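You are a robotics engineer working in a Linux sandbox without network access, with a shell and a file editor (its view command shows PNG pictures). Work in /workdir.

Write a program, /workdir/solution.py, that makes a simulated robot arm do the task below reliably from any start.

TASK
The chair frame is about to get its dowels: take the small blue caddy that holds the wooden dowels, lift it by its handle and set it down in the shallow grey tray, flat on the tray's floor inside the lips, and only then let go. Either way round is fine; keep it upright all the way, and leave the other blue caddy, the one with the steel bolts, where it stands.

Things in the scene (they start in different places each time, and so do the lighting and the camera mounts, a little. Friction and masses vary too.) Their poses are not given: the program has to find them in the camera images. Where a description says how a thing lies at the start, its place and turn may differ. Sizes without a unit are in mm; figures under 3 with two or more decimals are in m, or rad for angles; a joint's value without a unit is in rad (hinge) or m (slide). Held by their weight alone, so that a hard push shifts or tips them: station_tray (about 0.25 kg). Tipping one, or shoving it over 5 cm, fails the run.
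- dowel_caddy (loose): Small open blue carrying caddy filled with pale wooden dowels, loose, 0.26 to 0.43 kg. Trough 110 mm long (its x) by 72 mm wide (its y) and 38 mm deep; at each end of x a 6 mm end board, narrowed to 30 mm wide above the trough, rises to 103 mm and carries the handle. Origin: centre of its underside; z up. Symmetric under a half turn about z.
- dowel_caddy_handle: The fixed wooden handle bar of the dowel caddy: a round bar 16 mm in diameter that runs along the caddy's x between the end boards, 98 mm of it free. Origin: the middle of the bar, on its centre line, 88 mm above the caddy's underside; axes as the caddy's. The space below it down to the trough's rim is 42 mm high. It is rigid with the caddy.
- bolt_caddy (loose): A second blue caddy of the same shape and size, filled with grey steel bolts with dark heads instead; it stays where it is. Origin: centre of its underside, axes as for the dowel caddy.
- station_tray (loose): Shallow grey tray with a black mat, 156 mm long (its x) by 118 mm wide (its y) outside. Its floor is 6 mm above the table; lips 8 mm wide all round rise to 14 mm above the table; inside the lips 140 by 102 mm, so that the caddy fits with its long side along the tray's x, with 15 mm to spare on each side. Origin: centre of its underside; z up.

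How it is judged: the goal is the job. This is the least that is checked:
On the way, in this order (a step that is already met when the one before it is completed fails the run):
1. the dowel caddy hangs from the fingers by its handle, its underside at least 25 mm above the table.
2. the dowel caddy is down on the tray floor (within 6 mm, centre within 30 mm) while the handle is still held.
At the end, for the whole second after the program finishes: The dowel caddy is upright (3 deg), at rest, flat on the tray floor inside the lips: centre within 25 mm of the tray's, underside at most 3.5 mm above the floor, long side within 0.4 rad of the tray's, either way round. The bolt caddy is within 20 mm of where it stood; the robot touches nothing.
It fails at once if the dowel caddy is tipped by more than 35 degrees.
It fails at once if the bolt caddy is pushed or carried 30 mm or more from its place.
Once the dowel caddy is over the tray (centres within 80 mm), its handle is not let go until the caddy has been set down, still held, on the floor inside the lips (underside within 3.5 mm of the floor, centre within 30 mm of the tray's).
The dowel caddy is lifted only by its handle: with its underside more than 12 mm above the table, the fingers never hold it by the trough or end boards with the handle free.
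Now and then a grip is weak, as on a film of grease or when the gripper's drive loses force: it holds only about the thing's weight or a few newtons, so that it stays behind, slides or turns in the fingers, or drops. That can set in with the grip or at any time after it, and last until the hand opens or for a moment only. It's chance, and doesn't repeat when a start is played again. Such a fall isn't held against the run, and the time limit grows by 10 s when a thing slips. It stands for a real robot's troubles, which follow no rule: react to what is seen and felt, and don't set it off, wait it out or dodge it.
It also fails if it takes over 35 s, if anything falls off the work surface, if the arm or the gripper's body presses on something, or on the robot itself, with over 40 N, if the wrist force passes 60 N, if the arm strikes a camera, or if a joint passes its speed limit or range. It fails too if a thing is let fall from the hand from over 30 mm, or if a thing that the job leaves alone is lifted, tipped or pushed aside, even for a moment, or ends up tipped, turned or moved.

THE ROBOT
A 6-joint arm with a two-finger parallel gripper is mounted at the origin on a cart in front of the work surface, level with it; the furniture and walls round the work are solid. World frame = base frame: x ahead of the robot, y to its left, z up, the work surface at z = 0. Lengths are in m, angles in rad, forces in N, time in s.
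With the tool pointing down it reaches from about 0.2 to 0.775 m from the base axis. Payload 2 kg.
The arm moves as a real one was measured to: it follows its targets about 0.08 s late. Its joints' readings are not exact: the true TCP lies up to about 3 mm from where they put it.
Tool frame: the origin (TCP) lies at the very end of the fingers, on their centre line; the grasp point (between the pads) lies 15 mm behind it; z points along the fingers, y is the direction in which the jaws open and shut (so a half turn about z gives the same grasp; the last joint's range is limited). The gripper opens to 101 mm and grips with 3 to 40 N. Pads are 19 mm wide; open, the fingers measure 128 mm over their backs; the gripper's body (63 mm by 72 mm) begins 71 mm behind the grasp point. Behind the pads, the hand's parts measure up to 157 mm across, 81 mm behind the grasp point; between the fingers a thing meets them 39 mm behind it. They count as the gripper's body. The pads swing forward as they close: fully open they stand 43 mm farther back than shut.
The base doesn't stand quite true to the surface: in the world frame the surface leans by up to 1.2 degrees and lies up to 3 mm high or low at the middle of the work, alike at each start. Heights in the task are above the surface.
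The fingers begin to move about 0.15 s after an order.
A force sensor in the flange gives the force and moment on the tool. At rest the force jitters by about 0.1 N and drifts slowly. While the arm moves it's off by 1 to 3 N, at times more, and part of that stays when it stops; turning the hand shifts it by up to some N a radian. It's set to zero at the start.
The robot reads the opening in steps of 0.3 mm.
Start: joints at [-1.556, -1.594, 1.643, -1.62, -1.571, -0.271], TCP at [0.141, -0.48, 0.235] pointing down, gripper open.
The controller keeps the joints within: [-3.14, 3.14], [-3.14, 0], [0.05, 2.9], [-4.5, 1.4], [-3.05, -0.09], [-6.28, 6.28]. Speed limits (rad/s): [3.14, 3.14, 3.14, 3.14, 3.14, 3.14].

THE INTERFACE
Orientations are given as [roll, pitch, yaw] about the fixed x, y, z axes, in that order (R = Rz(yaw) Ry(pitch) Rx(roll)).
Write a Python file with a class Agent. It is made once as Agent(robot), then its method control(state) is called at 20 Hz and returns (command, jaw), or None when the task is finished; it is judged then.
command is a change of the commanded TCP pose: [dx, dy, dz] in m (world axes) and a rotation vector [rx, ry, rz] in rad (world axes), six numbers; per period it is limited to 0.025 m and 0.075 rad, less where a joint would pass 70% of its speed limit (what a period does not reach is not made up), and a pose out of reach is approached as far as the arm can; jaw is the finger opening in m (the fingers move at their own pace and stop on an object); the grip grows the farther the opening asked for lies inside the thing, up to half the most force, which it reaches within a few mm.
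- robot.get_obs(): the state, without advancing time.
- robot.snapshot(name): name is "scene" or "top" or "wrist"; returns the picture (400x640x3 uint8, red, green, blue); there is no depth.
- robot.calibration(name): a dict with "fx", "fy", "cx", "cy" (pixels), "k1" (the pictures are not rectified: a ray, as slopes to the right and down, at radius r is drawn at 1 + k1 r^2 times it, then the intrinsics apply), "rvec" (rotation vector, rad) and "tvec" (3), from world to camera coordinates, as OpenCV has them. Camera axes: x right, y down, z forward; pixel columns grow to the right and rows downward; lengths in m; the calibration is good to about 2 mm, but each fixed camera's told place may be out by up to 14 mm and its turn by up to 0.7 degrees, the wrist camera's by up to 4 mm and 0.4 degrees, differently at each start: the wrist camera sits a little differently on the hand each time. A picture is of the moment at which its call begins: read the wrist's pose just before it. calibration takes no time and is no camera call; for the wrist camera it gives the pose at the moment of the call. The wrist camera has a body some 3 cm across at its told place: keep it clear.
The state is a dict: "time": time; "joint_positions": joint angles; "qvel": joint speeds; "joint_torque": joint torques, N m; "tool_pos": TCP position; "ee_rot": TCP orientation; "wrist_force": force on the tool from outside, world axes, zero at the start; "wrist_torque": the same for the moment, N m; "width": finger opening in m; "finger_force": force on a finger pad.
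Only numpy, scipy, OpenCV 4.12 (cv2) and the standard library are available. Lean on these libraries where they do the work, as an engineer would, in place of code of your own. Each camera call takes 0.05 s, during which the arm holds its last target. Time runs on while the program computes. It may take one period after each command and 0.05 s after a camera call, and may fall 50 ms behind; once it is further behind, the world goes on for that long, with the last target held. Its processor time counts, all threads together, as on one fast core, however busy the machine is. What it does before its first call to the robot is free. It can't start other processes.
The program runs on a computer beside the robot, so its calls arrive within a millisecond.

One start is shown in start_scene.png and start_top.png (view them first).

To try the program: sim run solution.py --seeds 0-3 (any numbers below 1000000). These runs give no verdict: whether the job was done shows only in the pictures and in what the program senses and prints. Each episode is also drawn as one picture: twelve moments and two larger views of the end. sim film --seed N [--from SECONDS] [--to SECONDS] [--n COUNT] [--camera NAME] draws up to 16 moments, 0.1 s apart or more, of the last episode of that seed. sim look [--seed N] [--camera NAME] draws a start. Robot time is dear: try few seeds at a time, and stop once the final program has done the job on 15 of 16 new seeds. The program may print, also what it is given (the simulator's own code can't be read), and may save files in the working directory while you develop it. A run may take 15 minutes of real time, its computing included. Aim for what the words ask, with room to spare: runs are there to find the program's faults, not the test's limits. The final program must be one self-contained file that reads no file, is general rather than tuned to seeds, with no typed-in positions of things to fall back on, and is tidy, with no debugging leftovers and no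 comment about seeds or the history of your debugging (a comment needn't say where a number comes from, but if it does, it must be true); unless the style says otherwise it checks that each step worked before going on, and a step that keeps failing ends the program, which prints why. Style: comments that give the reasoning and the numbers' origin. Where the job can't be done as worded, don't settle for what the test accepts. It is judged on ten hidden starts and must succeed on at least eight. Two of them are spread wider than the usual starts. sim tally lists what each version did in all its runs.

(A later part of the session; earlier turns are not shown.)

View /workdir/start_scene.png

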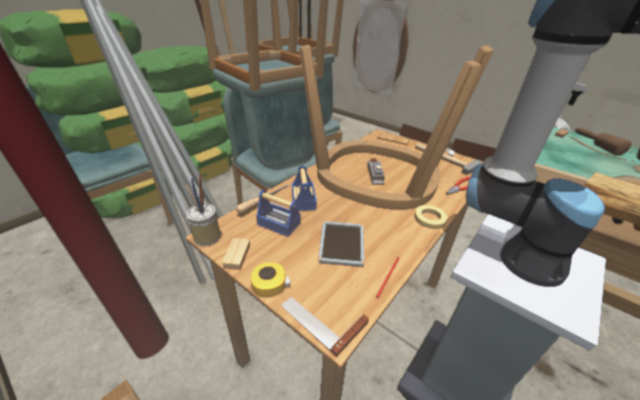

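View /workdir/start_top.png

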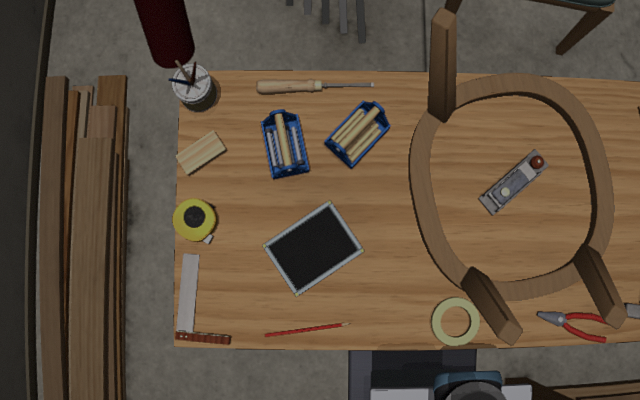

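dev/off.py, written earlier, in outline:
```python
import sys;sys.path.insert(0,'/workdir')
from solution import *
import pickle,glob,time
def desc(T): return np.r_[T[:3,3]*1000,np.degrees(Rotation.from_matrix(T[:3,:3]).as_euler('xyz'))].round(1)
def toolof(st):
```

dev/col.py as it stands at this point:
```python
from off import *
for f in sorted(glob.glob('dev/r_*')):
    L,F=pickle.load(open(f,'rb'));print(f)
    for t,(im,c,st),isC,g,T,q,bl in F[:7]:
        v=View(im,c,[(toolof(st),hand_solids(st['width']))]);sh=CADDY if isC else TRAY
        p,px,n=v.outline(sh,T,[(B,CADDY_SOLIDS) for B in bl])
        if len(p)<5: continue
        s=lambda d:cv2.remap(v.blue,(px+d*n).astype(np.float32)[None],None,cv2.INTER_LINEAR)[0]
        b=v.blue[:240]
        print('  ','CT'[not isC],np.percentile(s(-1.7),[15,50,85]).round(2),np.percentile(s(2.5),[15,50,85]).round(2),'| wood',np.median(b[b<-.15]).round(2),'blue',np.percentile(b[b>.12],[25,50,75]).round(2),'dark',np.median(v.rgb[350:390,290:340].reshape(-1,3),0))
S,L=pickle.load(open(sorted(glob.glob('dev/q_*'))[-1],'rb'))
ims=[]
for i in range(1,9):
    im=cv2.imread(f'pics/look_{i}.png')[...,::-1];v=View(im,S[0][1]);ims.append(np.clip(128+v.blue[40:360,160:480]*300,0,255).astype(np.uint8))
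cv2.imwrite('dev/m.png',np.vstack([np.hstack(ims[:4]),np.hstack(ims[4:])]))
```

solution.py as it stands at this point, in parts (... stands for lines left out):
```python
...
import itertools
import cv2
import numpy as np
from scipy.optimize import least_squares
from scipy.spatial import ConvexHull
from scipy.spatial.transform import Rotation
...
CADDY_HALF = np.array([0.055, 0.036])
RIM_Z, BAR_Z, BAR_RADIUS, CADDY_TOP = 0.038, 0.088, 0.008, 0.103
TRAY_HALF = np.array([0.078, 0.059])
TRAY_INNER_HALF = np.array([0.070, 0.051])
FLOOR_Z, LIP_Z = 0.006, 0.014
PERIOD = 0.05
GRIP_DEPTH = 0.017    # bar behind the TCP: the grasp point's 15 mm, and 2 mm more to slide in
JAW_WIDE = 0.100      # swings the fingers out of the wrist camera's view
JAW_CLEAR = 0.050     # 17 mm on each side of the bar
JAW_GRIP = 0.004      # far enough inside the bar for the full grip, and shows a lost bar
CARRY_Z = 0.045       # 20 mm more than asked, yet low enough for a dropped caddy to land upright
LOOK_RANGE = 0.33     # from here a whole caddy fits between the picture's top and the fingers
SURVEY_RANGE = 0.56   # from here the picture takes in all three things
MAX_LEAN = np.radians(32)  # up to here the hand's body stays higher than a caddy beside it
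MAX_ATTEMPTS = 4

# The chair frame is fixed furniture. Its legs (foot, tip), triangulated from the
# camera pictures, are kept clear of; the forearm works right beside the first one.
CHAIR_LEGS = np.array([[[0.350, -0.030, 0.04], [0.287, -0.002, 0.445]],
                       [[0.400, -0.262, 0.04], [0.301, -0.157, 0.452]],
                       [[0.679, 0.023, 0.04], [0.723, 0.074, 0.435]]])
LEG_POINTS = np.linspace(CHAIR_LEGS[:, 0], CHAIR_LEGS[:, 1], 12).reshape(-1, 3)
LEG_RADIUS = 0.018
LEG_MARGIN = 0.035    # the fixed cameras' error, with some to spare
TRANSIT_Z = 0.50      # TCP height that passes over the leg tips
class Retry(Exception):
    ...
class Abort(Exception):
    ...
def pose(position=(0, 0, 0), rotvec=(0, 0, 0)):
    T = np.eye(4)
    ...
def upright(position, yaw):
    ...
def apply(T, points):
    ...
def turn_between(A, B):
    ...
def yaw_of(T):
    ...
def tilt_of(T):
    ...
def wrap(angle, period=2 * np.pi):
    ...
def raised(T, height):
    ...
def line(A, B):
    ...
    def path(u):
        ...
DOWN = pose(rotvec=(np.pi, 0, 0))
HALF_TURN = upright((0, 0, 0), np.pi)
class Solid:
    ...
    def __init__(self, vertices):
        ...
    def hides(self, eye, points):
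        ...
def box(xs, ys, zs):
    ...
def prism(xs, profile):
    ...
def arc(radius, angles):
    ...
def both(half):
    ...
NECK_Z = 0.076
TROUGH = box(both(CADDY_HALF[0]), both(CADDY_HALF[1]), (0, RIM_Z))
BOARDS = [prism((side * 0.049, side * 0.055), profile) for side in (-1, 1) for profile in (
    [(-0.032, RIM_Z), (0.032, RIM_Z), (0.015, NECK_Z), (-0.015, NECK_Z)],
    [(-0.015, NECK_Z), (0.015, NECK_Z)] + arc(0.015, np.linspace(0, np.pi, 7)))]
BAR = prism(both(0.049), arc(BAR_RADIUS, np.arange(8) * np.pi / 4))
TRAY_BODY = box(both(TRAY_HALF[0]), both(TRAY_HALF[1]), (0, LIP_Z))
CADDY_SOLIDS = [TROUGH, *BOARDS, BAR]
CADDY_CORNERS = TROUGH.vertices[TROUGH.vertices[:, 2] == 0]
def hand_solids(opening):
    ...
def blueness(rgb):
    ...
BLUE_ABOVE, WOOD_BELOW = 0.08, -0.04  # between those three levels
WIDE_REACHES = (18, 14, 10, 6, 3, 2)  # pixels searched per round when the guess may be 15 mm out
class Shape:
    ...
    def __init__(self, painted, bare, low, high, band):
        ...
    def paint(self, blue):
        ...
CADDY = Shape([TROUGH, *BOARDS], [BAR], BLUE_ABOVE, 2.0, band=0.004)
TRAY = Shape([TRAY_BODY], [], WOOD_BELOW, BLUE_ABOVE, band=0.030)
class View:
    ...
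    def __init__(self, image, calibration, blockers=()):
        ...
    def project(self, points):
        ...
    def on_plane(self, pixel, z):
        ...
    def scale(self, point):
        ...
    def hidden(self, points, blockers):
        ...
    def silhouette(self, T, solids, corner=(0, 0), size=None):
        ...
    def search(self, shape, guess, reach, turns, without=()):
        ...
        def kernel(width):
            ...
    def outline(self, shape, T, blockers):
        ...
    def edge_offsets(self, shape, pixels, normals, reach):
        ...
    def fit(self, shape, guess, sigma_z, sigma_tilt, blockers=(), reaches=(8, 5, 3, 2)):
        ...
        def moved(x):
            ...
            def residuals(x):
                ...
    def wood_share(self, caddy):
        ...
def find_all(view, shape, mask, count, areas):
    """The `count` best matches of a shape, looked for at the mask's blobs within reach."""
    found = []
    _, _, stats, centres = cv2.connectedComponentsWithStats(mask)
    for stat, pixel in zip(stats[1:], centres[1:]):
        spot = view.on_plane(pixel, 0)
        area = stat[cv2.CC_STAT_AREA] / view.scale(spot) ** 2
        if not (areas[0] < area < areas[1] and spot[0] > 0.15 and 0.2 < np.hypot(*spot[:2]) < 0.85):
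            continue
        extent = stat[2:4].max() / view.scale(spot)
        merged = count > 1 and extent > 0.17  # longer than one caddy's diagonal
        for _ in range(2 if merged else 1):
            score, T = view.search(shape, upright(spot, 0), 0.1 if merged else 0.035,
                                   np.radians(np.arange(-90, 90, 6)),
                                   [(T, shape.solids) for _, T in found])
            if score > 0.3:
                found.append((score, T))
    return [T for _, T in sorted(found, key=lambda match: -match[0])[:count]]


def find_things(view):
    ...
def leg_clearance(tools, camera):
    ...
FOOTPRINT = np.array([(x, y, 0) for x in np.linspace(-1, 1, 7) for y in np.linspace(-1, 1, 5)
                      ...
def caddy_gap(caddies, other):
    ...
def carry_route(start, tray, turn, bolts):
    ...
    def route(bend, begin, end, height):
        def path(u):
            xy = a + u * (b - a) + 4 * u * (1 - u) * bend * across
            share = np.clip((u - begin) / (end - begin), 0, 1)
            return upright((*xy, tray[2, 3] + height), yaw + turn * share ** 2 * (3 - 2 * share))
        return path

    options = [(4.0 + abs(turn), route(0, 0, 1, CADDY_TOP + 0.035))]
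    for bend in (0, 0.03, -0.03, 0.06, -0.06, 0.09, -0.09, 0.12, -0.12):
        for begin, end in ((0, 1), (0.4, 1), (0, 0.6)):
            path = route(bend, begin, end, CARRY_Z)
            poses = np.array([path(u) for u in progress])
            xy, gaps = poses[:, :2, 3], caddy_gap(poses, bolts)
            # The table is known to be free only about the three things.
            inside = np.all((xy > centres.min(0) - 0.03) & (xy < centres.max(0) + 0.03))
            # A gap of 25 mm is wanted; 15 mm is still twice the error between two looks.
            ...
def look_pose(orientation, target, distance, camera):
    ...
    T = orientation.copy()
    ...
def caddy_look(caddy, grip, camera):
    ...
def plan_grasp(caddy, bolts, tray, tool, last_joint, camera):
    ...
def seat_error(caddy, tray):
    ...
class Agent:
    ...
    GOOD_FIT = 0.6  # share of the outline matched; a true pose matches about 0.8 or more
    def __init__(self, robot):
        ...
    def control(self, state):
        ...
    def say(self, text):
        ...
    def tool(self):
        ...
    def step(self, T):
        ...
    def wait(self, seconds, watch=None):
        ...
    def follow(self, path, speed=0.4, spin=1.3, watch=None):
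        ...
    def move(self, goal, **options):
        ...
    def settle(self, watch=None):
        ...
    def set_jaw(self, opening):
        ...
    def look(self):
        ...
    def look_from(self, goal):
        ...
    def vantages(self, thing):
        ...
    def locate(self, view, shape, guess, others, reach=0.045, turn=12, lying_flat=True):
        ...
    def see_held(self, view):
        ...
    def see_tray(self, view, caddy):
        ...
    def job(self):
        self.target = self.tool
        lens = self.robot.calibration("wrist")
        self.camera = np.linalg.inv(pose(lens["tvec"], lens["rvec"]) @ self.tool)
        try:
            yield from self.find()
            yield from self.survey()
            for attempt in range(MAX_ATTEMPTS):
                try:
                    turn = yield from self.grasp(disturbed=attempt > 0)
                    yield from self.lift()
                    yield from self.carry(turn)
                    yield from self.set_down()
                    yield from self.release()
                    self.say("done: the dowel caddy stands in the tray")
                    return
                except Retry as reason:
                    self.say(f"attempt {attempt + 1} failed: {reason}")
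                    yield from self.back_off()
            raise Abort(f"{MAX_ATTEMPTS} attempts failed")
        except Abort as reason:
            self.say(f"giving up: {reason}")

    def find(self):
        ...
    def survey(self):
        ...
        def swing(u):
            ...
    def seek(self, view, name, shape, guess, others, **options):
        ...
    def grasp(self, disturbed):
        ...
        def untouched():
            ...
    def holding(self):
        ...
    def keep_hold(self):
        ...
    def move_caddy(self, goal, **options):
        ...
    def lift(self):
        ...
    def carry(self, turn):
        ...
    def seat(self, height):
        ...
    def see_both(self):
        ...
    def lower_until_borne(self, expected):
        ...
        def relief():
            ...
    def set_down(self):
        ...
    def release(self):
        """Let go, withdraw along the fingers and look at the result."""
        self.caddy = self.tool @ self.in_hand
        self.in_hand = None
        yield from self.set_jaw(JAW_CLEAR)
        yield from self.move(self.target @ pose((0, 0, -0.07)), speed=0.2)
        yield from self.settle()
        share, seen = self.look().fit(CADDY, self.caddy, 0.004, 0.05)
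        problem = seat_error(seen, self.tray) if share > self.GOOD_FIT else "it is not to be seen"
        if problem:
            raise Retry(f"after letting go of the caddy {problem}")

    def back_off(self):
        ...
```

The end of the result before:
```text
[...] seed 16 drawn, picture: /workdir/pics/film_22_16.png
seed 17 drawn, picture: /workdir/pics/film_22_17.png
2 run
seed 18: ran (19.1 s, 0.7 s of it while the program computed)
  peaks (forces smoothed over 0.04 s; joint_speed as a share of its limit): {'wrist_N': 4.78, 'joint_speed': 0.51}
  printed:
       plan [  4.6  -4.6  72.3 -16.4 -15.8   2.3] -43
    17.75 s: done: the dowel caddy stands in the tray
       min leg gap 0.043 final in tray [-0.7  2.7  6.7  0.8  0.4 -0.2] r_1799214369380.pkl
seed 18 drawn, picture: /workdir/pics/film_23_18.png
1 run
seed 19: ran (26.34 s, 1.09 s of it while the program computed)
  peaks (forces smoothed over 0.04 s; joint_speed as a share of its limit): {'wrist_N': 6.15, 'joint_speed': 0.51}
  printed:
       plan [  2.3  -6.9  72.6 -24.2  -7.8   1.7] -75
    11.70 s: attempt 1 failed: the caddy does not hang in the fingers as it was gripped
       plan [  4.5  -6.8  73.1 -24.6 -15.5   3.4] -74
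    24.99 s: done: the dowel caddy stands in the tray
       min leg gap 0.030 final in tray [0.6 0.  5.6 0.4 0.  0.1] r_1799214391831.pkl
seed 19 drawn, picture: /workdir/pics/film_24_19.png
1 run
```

```bash
cd /workdir; for s in $(seq 100 139); do sim look --seed $s --camera top >/dev/null; done
python3 - <<'E'
import sys;sys.path.insert(0,'dev')
from off import *
S,L=pickle.load(open(sorted(glob.glob('dev/q_*'))[-1],'rb'));ims=[];P=[]
for i in range(100,140):
    im=cv2.imread(f'pics/look_{i}.png');v=View(im[...,::-1],S[0][1]);th=find_things(v)
    if th is None: print(i,'FAIL')
    else:
        P.append([*th[0][:2,3],*th[2][:2,3],v.wood_share(th[0]),v.wood_share(th[1]),*[v.search(sh,T,.01,[0])[0] for sh,T in zip((CADDY,CADDY,TRAY),th)]])
        for T,sh,c in zip(th,(CADDY,CADDY,TRAY),((0,255,0),(0,0,255),(255,255,0))):
            cv2.drawContours(im,cv2.findContours(v.silhouette(T,sh.painted),0,1)[0],-1,c,1)
    ims.append(im[80:330,210:430])
print(np.percentile(P,[0,50,100],axis=0))
cv2.imwrite('dev/m.png',np.vstack([np.hstack(ims[i:i+8]) for i in range(0,40,8)]))
E
python3 - <<'E'
s=open('/workdir/solution.py').read()
s=s.replace('''                    yield from self.release()
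                    self.say("done: the dowel caddy stands in the tray")
''','''                    offset = yield from self.release()
                    self.say(f"done: the caddy stands {1000 * offset:.0f} mm from the tray's centre")
''')
s=s.replace('''            raise Retry(f"after letting go of the caddy {problem}")
''','''            raise Retry(f"after letting go of the caddy {problem}")
        return np.linalg.norm(seen[:2, 3] - self.tray[:2, 3])
''').replace('''withdraw along the fingers and look at the result."""''','''withdraw along the fingers and look; returns how far off centre it stands."""''')
open('/workdir/solution.py','w').write(s)
E
sed -n '/^class Agent/,$p' solution.py
```

View /workdir/dev/m.png

```text
class Agent:
    """The steps are generators that yield one (command, jaw) per control period."""

    GOOD_FIT = 0.6  # share of the outline matched; a true pose matches about 0.8 or more

    def __init__(self, robot):
        self.robot = robot
        self.state = self.target = self.camera = None
        self.caddy = self.bolts = self.tray = None
        self.in_hand = None  # the caddy's pose in the tool frame while it is held
        self.jaw = JAW_WIDE
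        self.steps = self.job()

    def control(self, state):
        self.state = state
        return next(self.steps, None)

    def say(self, text):
        print(f"{self.state['time']:5.2f} s: {text}")

    # -- motion

    @property
    def tool(self):
        T = pose(self.state["tool_pos"])
        T[:3, :3] = Rotation.from_euler("xyz", self.state["ee_rot"]).as_matrix()
        return T

    def step(self, T):
        command = np.append(T[:3, 3] - self.target[:3, 3], turn_between(self.target, T))
        self.target = T
        return command, self.jaw

    def wait(self, seconds, watch=None):
        for _ in range(round(seconds / PERIOD)):
            yield np.zeros(6), self.jaw
            if watch:
                watch()

    def follow(self, path, speed=0.4, spin=1.3, watch=None):
        """Run along a path with a smooth start and stop; speed and spin are the peaks,
        by default a little under the limits of 0.5 m/s and 1.5 rad/s."""
        progress = np.linspace(0, 1, 17)
        poses = [path(u) for u in progress]
        times = np.cumsum([0] + [
            max(np.linalg.norm(B[:3, 3] - A[:3, 3]) / speed,
                np.linalg.norm(turn_between(A, B)) / spin, 1e-4) for A, B in zip(poses, poses[1:])])
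        ramp = 0.4  # seconds to reach the peak speed
        count = int(np.ceil(max(times[-1] + ramp, 2 * np.sqrt(times[-1] * ramp), 0.2) / PERIOD))
        middles = (np.arange(count) + 0.5) * PERIOD
        pace = np.sin(np.pi / 2 * np.minimum(np.minimum(middles, middles[::-1]) / ramp, 1)) ** 2
        for u in np.interp(np.cumsum(pace) / pace.sum() * times[-1], times, progress):
            yield self.step(path(u))
            if watch:
                watch()

    def move(self, goal, **options):
        yield from self.follow(line(self.target, goal), **options)

    def settle(self, watch=None):
        """Let the arm, which runs 0.08 s late, catch up."""
        yield from self.wait(0.2, watch)

    def set_jaw(self, opening):
        """Order an opening and wait until the fingers have stopped."""
        self.jaw = opening
        yield from self.wait(0.25)
        for _ in range(25):
            before = self.state["width"]
            yield from self.wait(PERIOD)
            if abs(self.state["width"] - before) < 0.0005:
                return

    # -- looking

    def look(self):
        self.state = self.robot.get_obs()
        calibration = self.robot.calibration("wrist")
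        return View(self.robot.snapshot("wrist"), calibration,
                    [(self.tool, hand_solids(self.state["width"]))])

    def look_from(self, goal):
        yield from self.move(goal)
        yield from self.settle()
        self.target = self.tool  # in case the controller clipped a command on the way
        return self.look()

    def vantages(self, thing):
        """Tool poses for a wider look at a thing that are in reach and clear of the chair."""
        level = upright((0, 0, 0), yaw_of(self.target)) @ DOWN
        for orientation, distance in ((self.target, 0.38), (level, 0.42), (level, 0.48),
                                      (self.target, 0.32), (level, 0.35)):
            goal = look_pose(orientation, thing[:3, 3], distance, self.camera)
            way = np.array([line(self.target, goal)(u) for u in (0.5, 0.75, 1)])
            if leg_clearance(way, self.camera).min() > LEG_MARGIN / 2:
                yield goal

    def locate(self, view, shape, guess, others, reach=0.045, turn=12, lying_flat=True):
        """The thing's pose near a guess, or None. `others` are caddies that may hide it."""
        blockers = [(T, CADDY_SOLIDS) for T in others]
        guess = upright(guess[:3, 3], yaw_of(guess))
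        _, rough = view.search(shape, guess, reach, np.radians(np.arange(-turn, turn + 1, 4)),
                               blockers if shape is CADDY else ())
        if lying_flat:  # the table leans up to 1.2 degrees and lies a few mm off
            share, T = view.fit(shape, rough, 0.004, 0.015, blockers)
        else:
            share, T = view.fit(shape, rough, 0.010, 0.15, blockers, WIDE_REACHES)
        return T if share > self.GOOD_FIT else None

    def see_held(self, view):
        """Measure how the caddy hangs in the hand; returns its pose in the world, or None.
        It may have slid down or swung about the pads, so several guesses are tried."""
        last = self.tool @ self.in_hand
        fits = []
        for drop, swing in ((0, 0), (0.01, 0), (0.005, 0.2), (0.005, -0.2)):
            guess = last @ pose((0, 0, BAR_Z - drop), (0, swing, 0)) @ pose((0, 0, -BAR_Z))
            fits.append(view.fit(CADDY, guess, 0.015, 0.15, reaches=WIDE_REACHES))
        share, T = max(fits, key=lambda fit: fit[0])
        if share < self.GOOD_FIT:
            return None
        self.in_hand = np.linalg.inv(self.tool) @ T
        return T

    def see_tray(self, view, caddy):
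        """Update the tray's pose, if enough of it shows beside the caddies."""
        share, tray = view.fit(TRAY, self.tray, 0.003, 0.008,
                               [(T, CADDY_SOLIDS) for T in (caddy, self.bolts)], WIDE_REACHES)
        if share > self.GOOD_FIT:
            self.tray = tray

    # -- steps

    def job(self):
        self.target = self.tool
        lens = self.robot.calibration("wrist")
        self.camera = np.linalg.inv(pose(lens["tvec"], lens["rvec"]) @ self.tool)
        try:
            yield from self.find()
            yield from self.survey()
            for attempt in range(MAX_ATTEMPTS):
                try:
                    turn = yield from self.grasp(disturbed=attempt > 0)
                    yield from self.lift()
                    yield from self.carry(turn)
                    yield from self.set_down()
                    offset = yield from self.release()
                    self.say(f"done: the caddy stands {1000 * offset:.0f} mm from the tray's centre")
                    return
                except Retry as reason:
                    self.say(f"attempt {attempt + 1} failed: {reason}")
                    yield from self.back_off()
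            raise Abort(f"{MAX_ATTEMPTS} attempts failed")
        except Abort as reason:
            self.say(f"giving up: {reason}")

    def find(self):
        for _ in range(3):
            things = find_things(View(self.robot.snapshot("top"), self.robot.calibration("top")))
            if things:
                self.caddy, self.bolts, self.tray = things
                return
            yield from self.wait(0.2)
        raise Abort("the top camera does not show a dowel caddy, a bolt caddy and a tray")

    def survey(self):
        """Swing over the chair legs and measure all three things with the wrist camera,
        as the top camera's mounting leaves them up to 30 mm out."""
        centres = np.array([T[:3, 3] for T in (self.caddy, self.bolts, self.tray)])
        middle = (centres.min(0) + centres.max(0)) / 2
        # With the fingers wide open there is more room below the middle than above it.
        goal = look_pose(DOWN, middle + (0.03, 0, 0), SURVEY_RANGE, self.camera)
        start = self.target
        radius = np.hypot(*start[:2, 3])
        bearings = [np.arctan2(T[1, 3], T[0, 3]) for T in (start, goal)]

        def swing(u):
            bearing = bearings[0] + u * (bearings[1] - bearings[0])
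            return upright((radius * np.cos(bearing), radius * np.sin(bearing), TRANSIT_Z),
                           (1 - u) * yaw_of(start)) @ DOWN

        yield from self.move(swing(0))
        yield from self.follow(swing, speed=0.46)
        view = yield from self.look_from(goal)
        self.caddy, view = yield from self.seek(view, "dowel caddy", CADDY, self.caddy, [self.bolts])
        self.bolts, view = yield from self.seek(view, "bolt caddy", CADDY, self.bolts, [self.caddy])
        self.tray, _ = yield from self.seek(view, "tray", TRAY, self.tray, [self.caddy, self.bolts])
        # From this far the tall caddies give the table's height better than the flat tray does.
        self.tray[2, 3] = (self.caddy[2, 3] + self.bolts[2, 3]) / 2

    def seek(self, view, name, shape, guess, others, **options):
        """Locate a thing in the given view, or else from other vantages: (pose, view)."""
        vantages = self.vantages(guess)
        while True:
            found = self.locate(view, shape, guess, others, **options) if view else None
            if found is not None:
                return found, view
            goal = next(vantages, None)
            if goal is None:
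                raise Abort(f"the wrist camera does not find the {name} standing")
            view = yield from self.look_from(goal)

    def grasp(self, disturbed):
        """Look closely at the caddy and grip its bar; returns the turn planned for the carry."""
        grip, turn = plan_grasp(self.caddy, self.bolts, self.tray, self.target,
                                self.state["joint_positions"][5], self.camera)
        self.jaw = JAW_CLEAR
        view = yield from self.look_from(caddy_look(self.caddy, grip, self.camera))
        found = self.locate(view, CADDY, self.caddy, [self.bolts], lying_flat=not disturbed)
        if found is None:
            raise Retry("the caddy is not where it was seen")
        if view.wood_share(found) < 0.4:
            raise Abort("the caddy under the hand holds no dowels")
        self.caddy = found
        goal = found @ grip
        # From 50 mm back along the fingers their tips clear the end boards' tops.
        yield from self.move(goal @ pose((0, 0, -0.05)), speed=0.3)
        rest = self.state["wrist_force"][2]

        def untouched():
            if self.state["wrist_force"][2] - rest > 8:  # well over the 3 N error in motion
                raise Retry("the fingers met something on the way down")

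        yield from self.move(goal, speed=0.1, watch=untouched)
        yield from self.wait(0.1, untouched)
        yield from self.set_jaw(JAW_GRIP)
        if not self.holding():
            raise Retry(f"the fingers closed to {1000 * self.state['width']:.0f} mm, not on the bar")
        self.in_hand = np.linalg.inv(self.tool) @ found
        return turn

    def holding(self):
        return 0.010 < self.state["width"] < 0.020  # squeezed, the 16 mm bar reads about 14

    def keep_hold(self):
        if not self.holding():
            raise Retry("the bar slipped out of the fingers")

    def move_caddy(self, goal, **options):
        """Move the held caddy straight to a pose."""
        grip = np.linalg.inv(self.in_hand)
        path = line(self.target @ self.in_hand, goal)
        yield from self.follow(lambda u: path(u) @ grip, watch=self.keep_hold, **options)

    def lift(self):
        """Lift, and see that the caddy came along and still hangs well inside the pads."""
        height = self.tray[2, 3] + CARRY_Z - self.caddy[2, 3]
        before = apply(self.in_hand, (0, 0, BAR_Z))[2]
        yield from self.move(raised(self.target, height), speed=0.12, watch=self.keep_hold)
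        yield from self.settle(self.keep_hold)
        held = self.see_held(self.look())
        self.keep_hold()
        slid = apply(self.in_hand, (0, 0, BAR_Z))[2] - before  # along the fingers
        # Near the tray (80 mm, and a margin) the handle may be let go only on its floor.
        near_tray = np.linalg.norm(self.caddy[:2, 3] - self.tray[:2, 3]) < 0.095
        if (held is None or slid > 0.007) and not near_tray:
            yield from self.lower_until_borne(height - max(slid, 0))
            raise Retry("the caddy does not hang in the fingers as it was gripped")

    def carry(self, turn):
        held = self.target @ self.in_hand
        turn += wrap(yaw_of(self.tray) - yaw_of(held) - turn, np.pi)
        _, path = carry_route(held, self.tray, turn, self.bolts)
        yield from self.move_caddy(path(0), speed=0.15)
        grip = np.linalg.inv(self.in_hand)
        yield from self.follow(lambda u: path(u) @ grip, speed=0.2, spin=1.1, watch=self.keep_hold)
        if path(1)[2, 3] > self.tray[2, 3] + CARRY_Z + 0.01:
            yield from self.move_caddy(self.seat(CARRY_Z), speed=0.15)

    def seat(self, height):
        """The held caddy's pose centred in the tray, `height` above the table."""
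        facing = (self.target @ self.in_hand)[:3, 0] @ self.tray[:3, 0] > 0
        return self.tray @ pose((0, 0, height)) @ (np.eye(4) if facing else HALF_TURN)

    def see_both(self):
        """Measure the held caddy and the tray round it in one picture."""
        view = self.look()
        held = self.see_held(view)
        self.keep_hold()
        if held is not None:
            self.see_tray(view, held)
        return held

    def lower_until_borne(self, expected):
        """Lower the caddy until something bears it, which should be `expected` further down.
        Returns whether that was felt, going at most 8 mm beyond."""
        yield from self.settle(self.keep_hold)
        hanging, top = self.state["wrist_force"][2], self.target[2, 3]

        def relief():
            return self.state["wrist_force"][2] - hanging

        for _ in range(100):
            left = expected - (top - self.target[2, 3])
            if left < -0.008:
                break
            # The last 4 mm go at 8 mm/s: the arm's lag then presses only about 1 mm too far.
            yield self.step(raised(self.target, -np.clip((left - 0.004) / 3, 0.0004, 0.002)))
            self.keep_hold()
            if relief() > 4:  # more than the sensor's usual error in motion
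                yield self.step(raised(self.target, self.tool[2, 3] - self.target[2, 3]))
                yield from self.settle(self.keep_hold)
                if relief() > 1.5:  # most of the lightest caddy's 2.5 N
                    return True
        yield from self.settle(self.keep_hold)
        return relief() > 1.5

    def set_down(self):
        """Put the caddy on the tray's floor. The hand stays shut until that is felt and seen."""
        hover = LIP_Z + 0.010
        for _ in range(3):
            yield from self.settle(self.keep_hold)
            self.see_both()
            yield from self.move_caddy(self.seat(hover), speed=0.1)
            borne = yield from self.lower_until_borne(hover - FLOOR_Z)
            held = self.see_both()
            problem = ("it cannot be seen" if held is None else
                       seat_error(held, self.tray) if borne else "the floor was not felt")
            if problem is None:
                return
            self.say(f"the caddy is not set down yet: {problem}")
            yield from self.move(raised(self.target, 0.03), speed=0.1, watch=self.keep_hold)
        raise Abort("the caddy cannot be seated in the tray")

    def release(self):
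        """Let go, withdraw along the fingers and look; returns how far off centre it stands."""
        self.caddy = self.tool @ self.in_hand
        self.in_hand = None
        yield from self.set_jaw(JAW_CLEAR)
        yield from self.move(self.target @ pose((0, 0, -0.07)), speed=0.2)
        yield from self.settle()
        share, seen = self.look().fit(CADDY, self.caddy, 0.004, 0.05)
        problem = seat_error(seen, self.tray) if share > self.GOOD_FIT else "it is not to be seen"
        if problem:
            raise Retry(f"after letting go of the caddy {problem}")
        return np.linalg.norm(seen[:2, 3] - self.tray[:2, 3])

    def back_off(self):
        """Open, rise clear of the caddy and find where it and the tray are now."""
        if self.in_hand is not None:
            held = self.tool @ self.in_hand
            self.caddy = upright((*held[:2, 3], self.tray[2, 3] + 0.004), yaw_of(held))
            self.in_hand = None
        yield from self.set_jaw(JAW_CLEAR)
        yield from self.move(self.target @ pose((0, 0, -0.05)), speed=0.25)
        self.caddy, view = yield from self.seek(None, "dowel caddy", CADDY, self.caddy, [self.bolts],
                                                reach=0.06, turn=40, lying_flat=False)
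        self.see_tray(view, self.caddy)
[ WARN:0@0.318] global loadsave.cpp:275 findDecoder imread_('pics/look_100.png'): can't open/read file: check file path/integrity
Traceback (most recent call last):
  File "<stdin>", line 5, in <module>
TypeError: 'NoneType' object is not subscriptable
```

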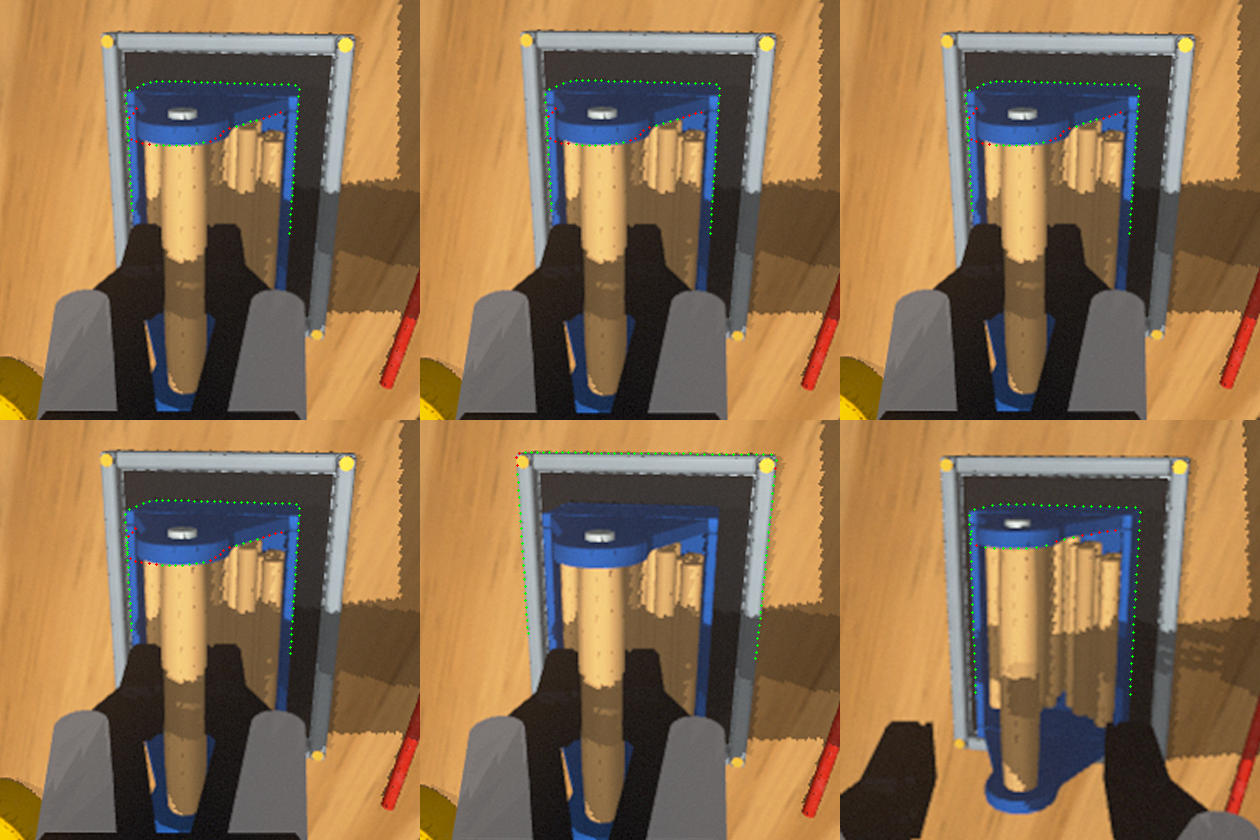

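```bash
cd /workdir; python3 - <<'E'
import sys;sys.path.insert(0,'dev')
from off import *
import os
S,L=pickle.load(open(sorted(glob.glob('dev/q_*'))[-1],'rb'));ims=[];P=[]
for f in sorted(glob.glob('pics/look_*'),key=os.path.getmtime)[-40:]:
    im=cv2.imread(f);v=View(im[...,::-1],S[0][1]);th=find_things(v)
    if th is None: print(f,'FAIL')
    else:
        P.append([*th[0][:2,3],*th[2][:2,3],v.wood_share(th[0]),v.wood_share(th[1]),*[v.search(sh,T,.01,[0])[0] for sh,T in zip((CADDY,CADDY,TRAY),th)]])
        for T,sh,c in zip(th,(CADDY,CADDY,TRAY),((0,255,0),(0,0,255),(255,255,0))):
            cv2.drawContours(im,cv2.findContours(v.silhouette(T,sh.painted),0,1)[0],-1,c,1)
    ims.append(im[80:330,210:430])
print(np.percentile(P,[0,50,100],axis=0))
cv2.imwrite('dev/m.png',np.vstack([np.hstack(ims[i:i+8]) for i in range(0,40,8)]))
E
```

View /workdir/dev/m.png

```text
[[0.4843 0.1656 0.3851 0.1863 0.9    0.     0.4188 0.3746 0.6786]
 [0.587  0.2555 0.4239 0.2849 1.     0.     0.555  0.5202 0.8168]
 [0.6975 0.3916 0.4881 0.3673 1.     0.1    0.7268 0.699  0.9218]]
```

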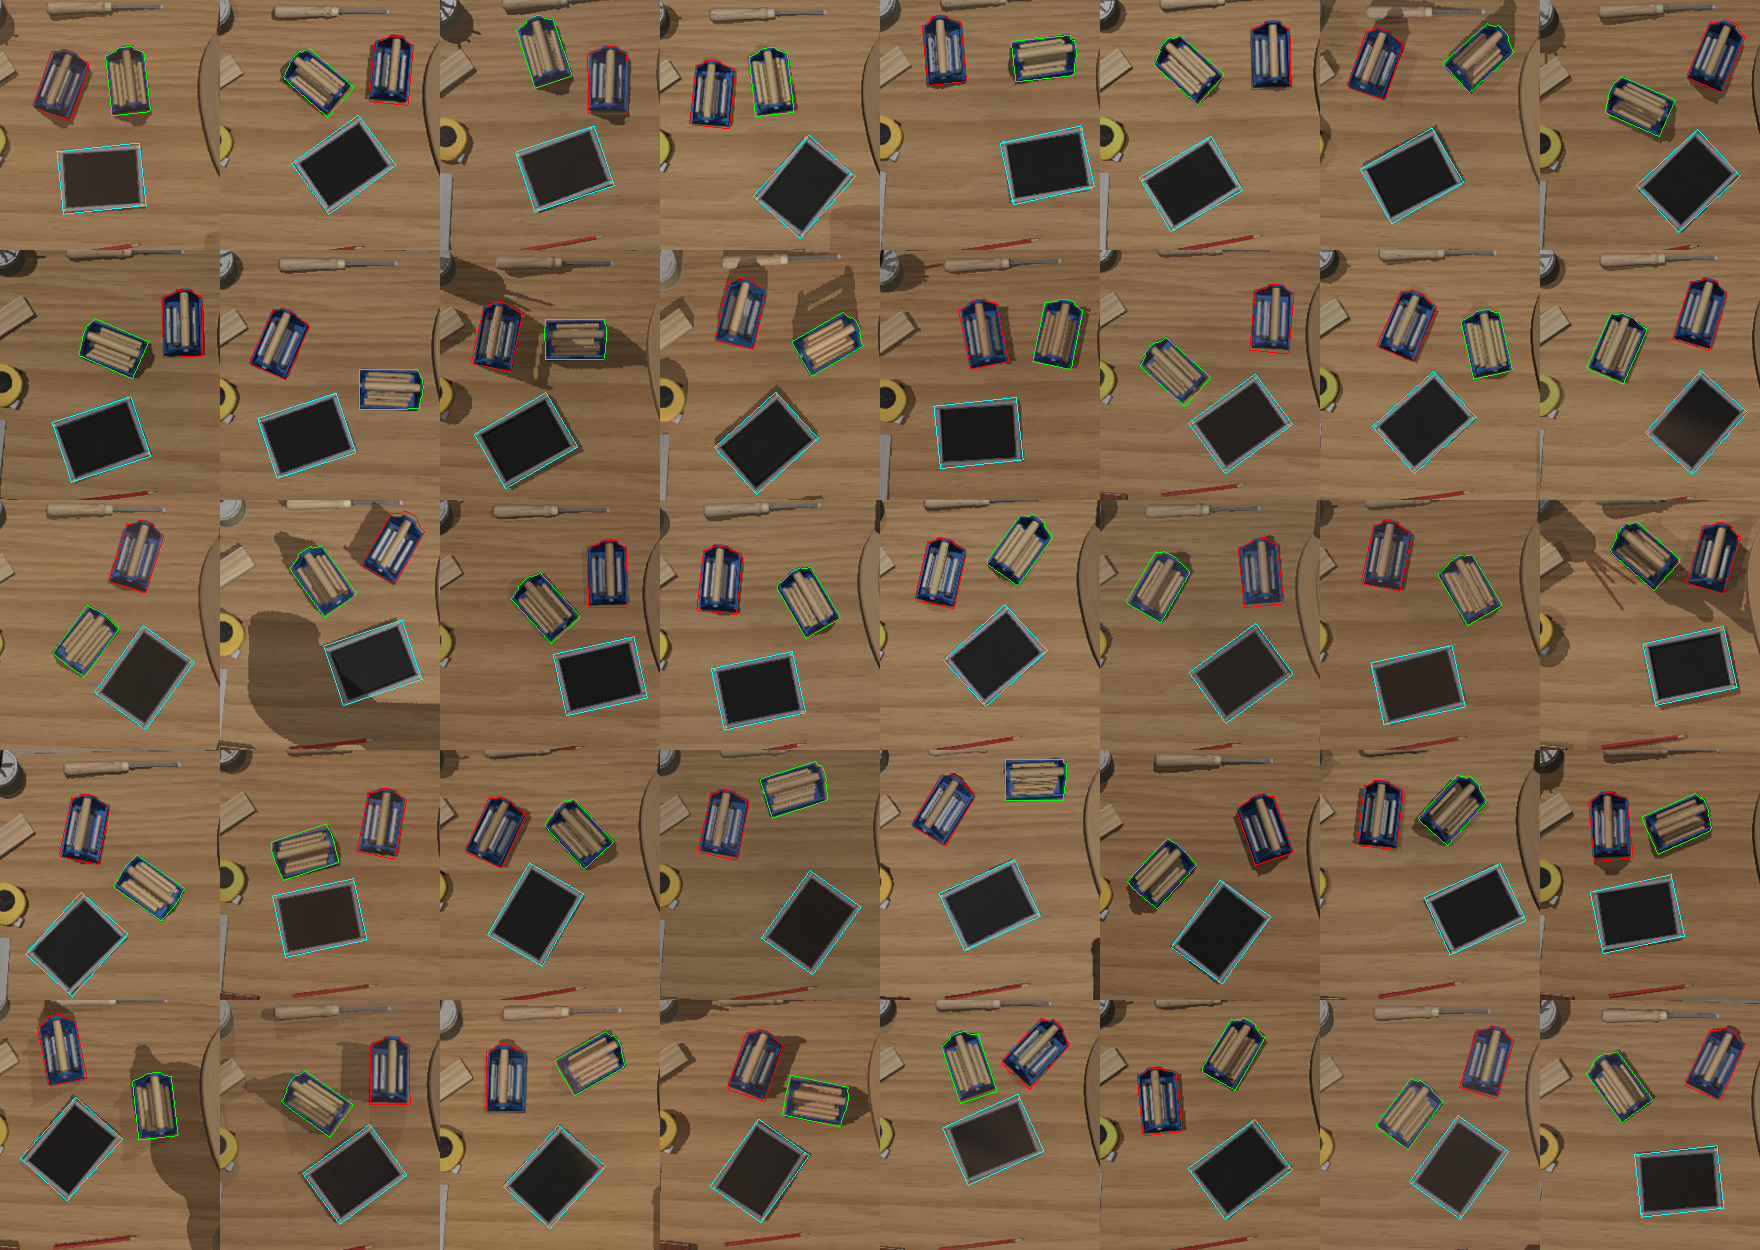

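```bash
cd /workdir; python3 - <<'E'
s=open('solution.py').read()
def rep(a,b):
    global s
    assert s.count(a)==1,a
    s=s.replace(a,b)
rep("if score > 0.3:","if score > 0.2:  # a caddy's thin, blurred rim scores from about 0.4")
rep("15 mm is still twice the error between two looks.","15 mm still covers the wrist camera's mounting error.")
rep("Its legs (foot, tip), triangulated from the\n# camera pictures,","Its legs (foot, tip), measured in the two fixed\n# cameras' pictures,")
rep("are kept clear of; the forearm works right beside the first one.","are kept clear of; the forearm works right beside the first.")
open('solution.py','w').write(s)
E
sim run solution.py --seeds 200-207; sim run solution.py --seeds 208-215
```

```text
seed 200: ran (16.94 s, 0.49 s of it while the program computed)
  peaks (forces smoothed over 0.04 s; joint_speed as a share of its limit): {'wrist_N': 6.59, 'joint_speed': 0.51}
  printed:
    15.59 s: done: the caddy stands 1 mm from the tray's centre
seed 201: ran (17.42 s, 0.52 s of it while the program computed)
  peaks (forces smoothed over 0.04 s; joint_speed as a share of its limit): {'wrist_N': 8.69, 'joint_speed': 0.52}
  printed:
    16.07 s: done: the caddy stands 1 mm from the tray's centre
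seed 202: ran (16.59 s, 0.44 s of it while the program computed)
  peaks (forces smoothed over 0.04 s; joint_speed as a share of its limit): {'wrist_N': 5.91, 'joint_speed': 0.51}
  printed:
    15.24 s: done: the caddy stands 1 mm from the tray's centre
seed 203: ran (16.58 s, 0.48 s of it while the program computed)
  peaks (forces smoothed over 0.04 s; joint_speed as a share of its limit): {'wrist_N': 4.54, 'joint_speed': 0.51}
  printed:
    15.23 s: done: the caddy stands 1 mm from the tray's centre
seed 204: ran (17.12 s, 0.57 s of it while the program computed)
  peaks (forces smoothed over 0.04 s; joint_speed as a share of its limit): {'wrist_N': 4.97, 'joint_speed': 0.51}
  printed:
    15.77 s: done: the caddy stands 1 mm from the tray's centre
seed 205: ran (17.44 s, 0.49 s of it while the program computed)
  peaks (forces smoothed over 0.04 s; joint_speed as a share of its limit): {'wrist_N': 5.24, 'joint_speed': 0.51}
  printed:
    16.09 s: done: the caddy stands 3 mm from the tray's centre
seed 206: ran (16.93 s, 0.48 s of it while the program computed)
  peaks (forces smoothed over 0.04 s; joint_speed as a share of its limit): {'wrist_N': 7.21, 'joint_speed': 0.51}
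  printed:
    15.58 s: done: the caddy stands 1 mm from the tray's centre
seed 207: ran (16.81 s, 0.46 s of it while the program computed)
  peaks (forces smoothed over 0.04 s; joint_speed as a share of its limit): {'wrist_N': 4.04, 'joint_speed': 0.51}
  printed:
    15.46 s: done: the caddy stands 0 mm from the tray's centre
seed 200 drawn, picture: /workdir/pics/film_32_200.png
seed 201 drawn, picture: /workdir/pics/film_32_201.png
seed 202 drawn, picture: /workdir/pics/film_32_202.png
seed 203 drawn, picture: /workdir/pics/film_32_203.png
seed 204 drawn, picture: /workdir/pics/film_32_204.png
seed 205 drawn, picture: /workdir/pics/film_32_205.png
seed 206 drawn, picture: /workdir/pics/film_32_206.png
seed 207 drawn, picture: /workdir/pics/film_32_207.png
8 run
seed 208: ran (22.68 s, 0.53 s of it while the program computed)
  peaks (forces smoothed over 0.04 s; joint_speed as a share of its limit): {'wrist_N': 10.3, 'joint_speed': 0.51}
  printed:
     9.10 s: attempt 1 failed: the bar slipped out of the fingers
    21.33 s: done: the caddy stands 0 mm from the tray's centre
seed 209: ran (17.12 s, 0.38 s of it while the program computed)
  peaks (forces smoothed over 0.04 s; joint_speed as a share of its limit): {'wrist_N': 5.0, 'joint_speed': 0.51}
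  printed:
    15.78 s: done: the caddy stands 1 mm from the tray's centre
seed 210: ran (16.65 s, 0.4 s of it while the program computed)
  peaks (forces smoothed over 0.04 s; joint_speed as a share of its limit): {'wrist_N': 5.33, 'joint_speed': 0.51}
  printed:
    15.30 s: done: the caddy stands 1 mm from the tray's centre
seed 211: ran (16.49 s, 0.54 s of it while the program computed)
  peaks (forces smoothed over 0.04 s; joint_speed as a share of its limit): {'wrist_N': 5.73, 'joint_speed': 0.51}
  printed:
    15.14 s: done: the caddy stands 1 mm from the tray's centre
seed 212: ran (16.96 s, 0.41 s of it while the program computed)
  peaks (forces smoothed over 0.04 s; joint_speed as a share of its limit): {'wrist_N': 5.82, 'joint_speed': 0.52}
  printed:
    15.61 s: done: the caddy stands 2 mm from the tray's centre
seed 213: ran (16.65 s, 0.5 s of it while the program computed)
  peaks (forces smoothed over 0.04 s; joint_speed as a share of its limit): {'wrist_N': 6.66, 'joint_speed': 0.51}
  printed:
    15.30 s: done: the caddy stands 1 mm from the tray's centre
seed 214: ran (16.64 s, 0.44 s of it while the program computed)
  peaks (forces smoothed over 0.04 s; joint_speed as a share of its limit): {'wrist_N': 4.24, 'joint_speed': 0.52}
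  printed:
    15.29 s: done: the caddy stands 1 mm from the tray's centre
seed 215: ran (16.87 s, 0.47 s of it while the program computed)
  peaks (forces smoothed over 0.04 s; joint_speed as a share of its limit): {'wrist_N': 5.21, 'joint_speed': 0.51}
  printed:
    15.52 s: done: the caddy stands 1 mm from the tray's centre
seed 208 drawn, picture: /workdir/pics/film_40_208.png
seed 209 drawn, picture: /workdir/pics/film_40_209.png
seed 210 drawn, picture: /workdir/pics/film_40_210.png
seed 211 drawn, picture: /workdir/pics/film_40_211.png
seed 212 drawn, picture: /workdir/pics/film_40_212.png
seed 213 drawn, picture: /workdir/pics/film_40_213.png
seed 214 drawn, picture: /workdir/pics/film_40_214.png
seed 215 drawn, picture: /workdir/pics/film_40_215.png
8 run
```

```bash
cd /workdir; python3 - <<'E'
import cv2,glob,numpy as np
I=[]
for s in range(200,216):
    im=cv2.imread(glob.glob(f'pics/film_*_{s}.png')[0]);I.append(np.hstack([cv2.resize(im[690:1050,120:480],(300,300)),cv2.resize(im[740:1100,740:1100],(300,300))]))
I+= [np.zeros_like(I[0])]*2
cv2.imwrite('dev/m.png',np.vstack([np.hstack(I[i:i+3]) for i in range(0,18,3)]))
E
sim tally | tail -30; grep -n "seed\|open(" solution.py; python3 -m pyflakes solution.py 2>&1|head
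```

View /workdir/dev/m.png

```text
version 1, dev/probe.py: 1 runs, on seeds 0; peak wrist force 0 N, highest fall 0 mm, largest shift of a thing to be left alone 0 mm
version 2, dev/probe2.py: 1 runs, on seeds 0; peak wrist force 1 N, highest fall 0 mm, largest shift of a thing to be left alone 0 mm
version 3, dev/logged.py: 1 runs, on seeds 0; peak wrist force 11 N, highest fall 0 mm, largest shift of a thing to be left alone 0 mm
version 4, dev/logged.py: 6 runs, on seeds 1-6; peak wrist force 10 N, highest fall 0 mm, largest shift of a thing to be left alone 0 mm
version 5, dev/logged.py: 8 runs, on seeds 1,6-12; peak wrist force 8 N, highest fall 0 mm, largest shift of a thing to be left alone 0 mm
version 6, dev/drop_0.13.py: 1 runs, on seeds 13; peak wrist force 4 N, highest fall 16 mm, largest shift of a thing to be left alone 0 mm
version 7, dev/drop_0.06.py: 2 runs, on seeds 14-15; peak wrist force 6 N, highest fall 26 mm, largest shift of a thing to be left alone 0 mm
version 8, dev/drop_a.py: 2 runs, on seeds 16-17; peak wrist force 9 N, highest fall 20 mm, largest shift of a thing to be left alone 0 mm
version 9, dev/over.py: 1 runs, on seeds 18; peak wrist force 5 N, highest fall 0 mm, largest shift of a thing to be left alone 0 mm
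version 10, dev/putback.py: 1 runs, on seeds 19; peak wrist force 6 N, highest fall 0 mm, largest shift of a thing to be left alone 0 mm
version 11, solution.py as it stands: 16 runs, on seeds 200-215; peak wrist force 10 N, highest fall 0 mm, largest shift of a thing to be left alone 0 mm
```

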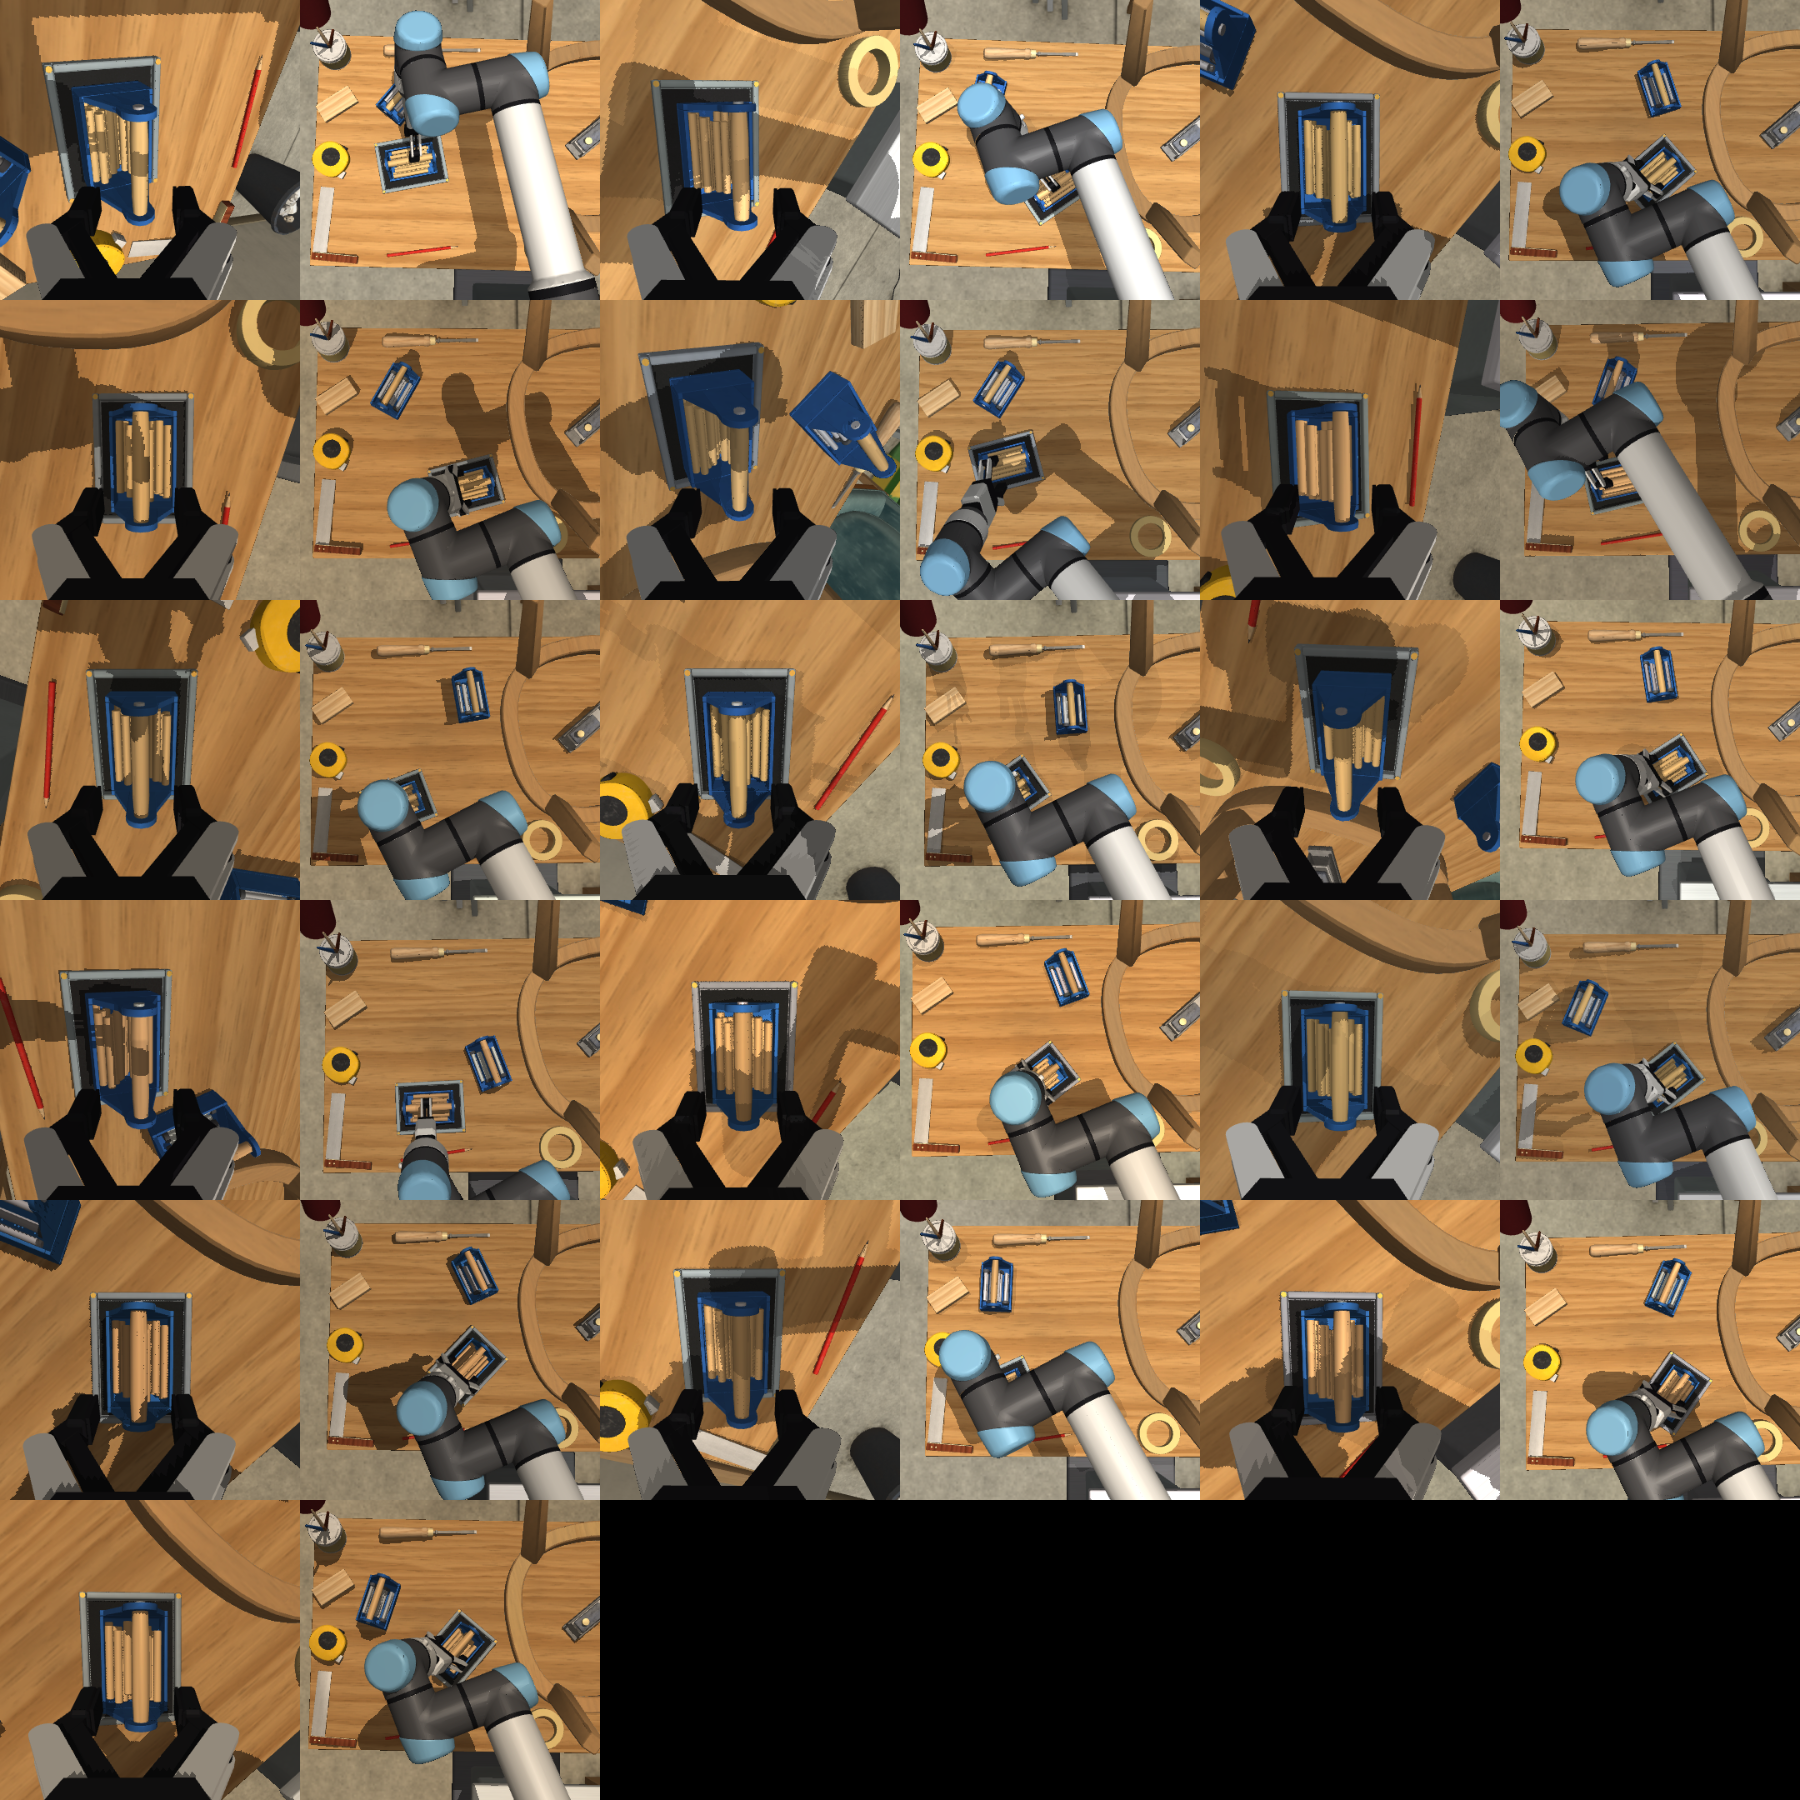

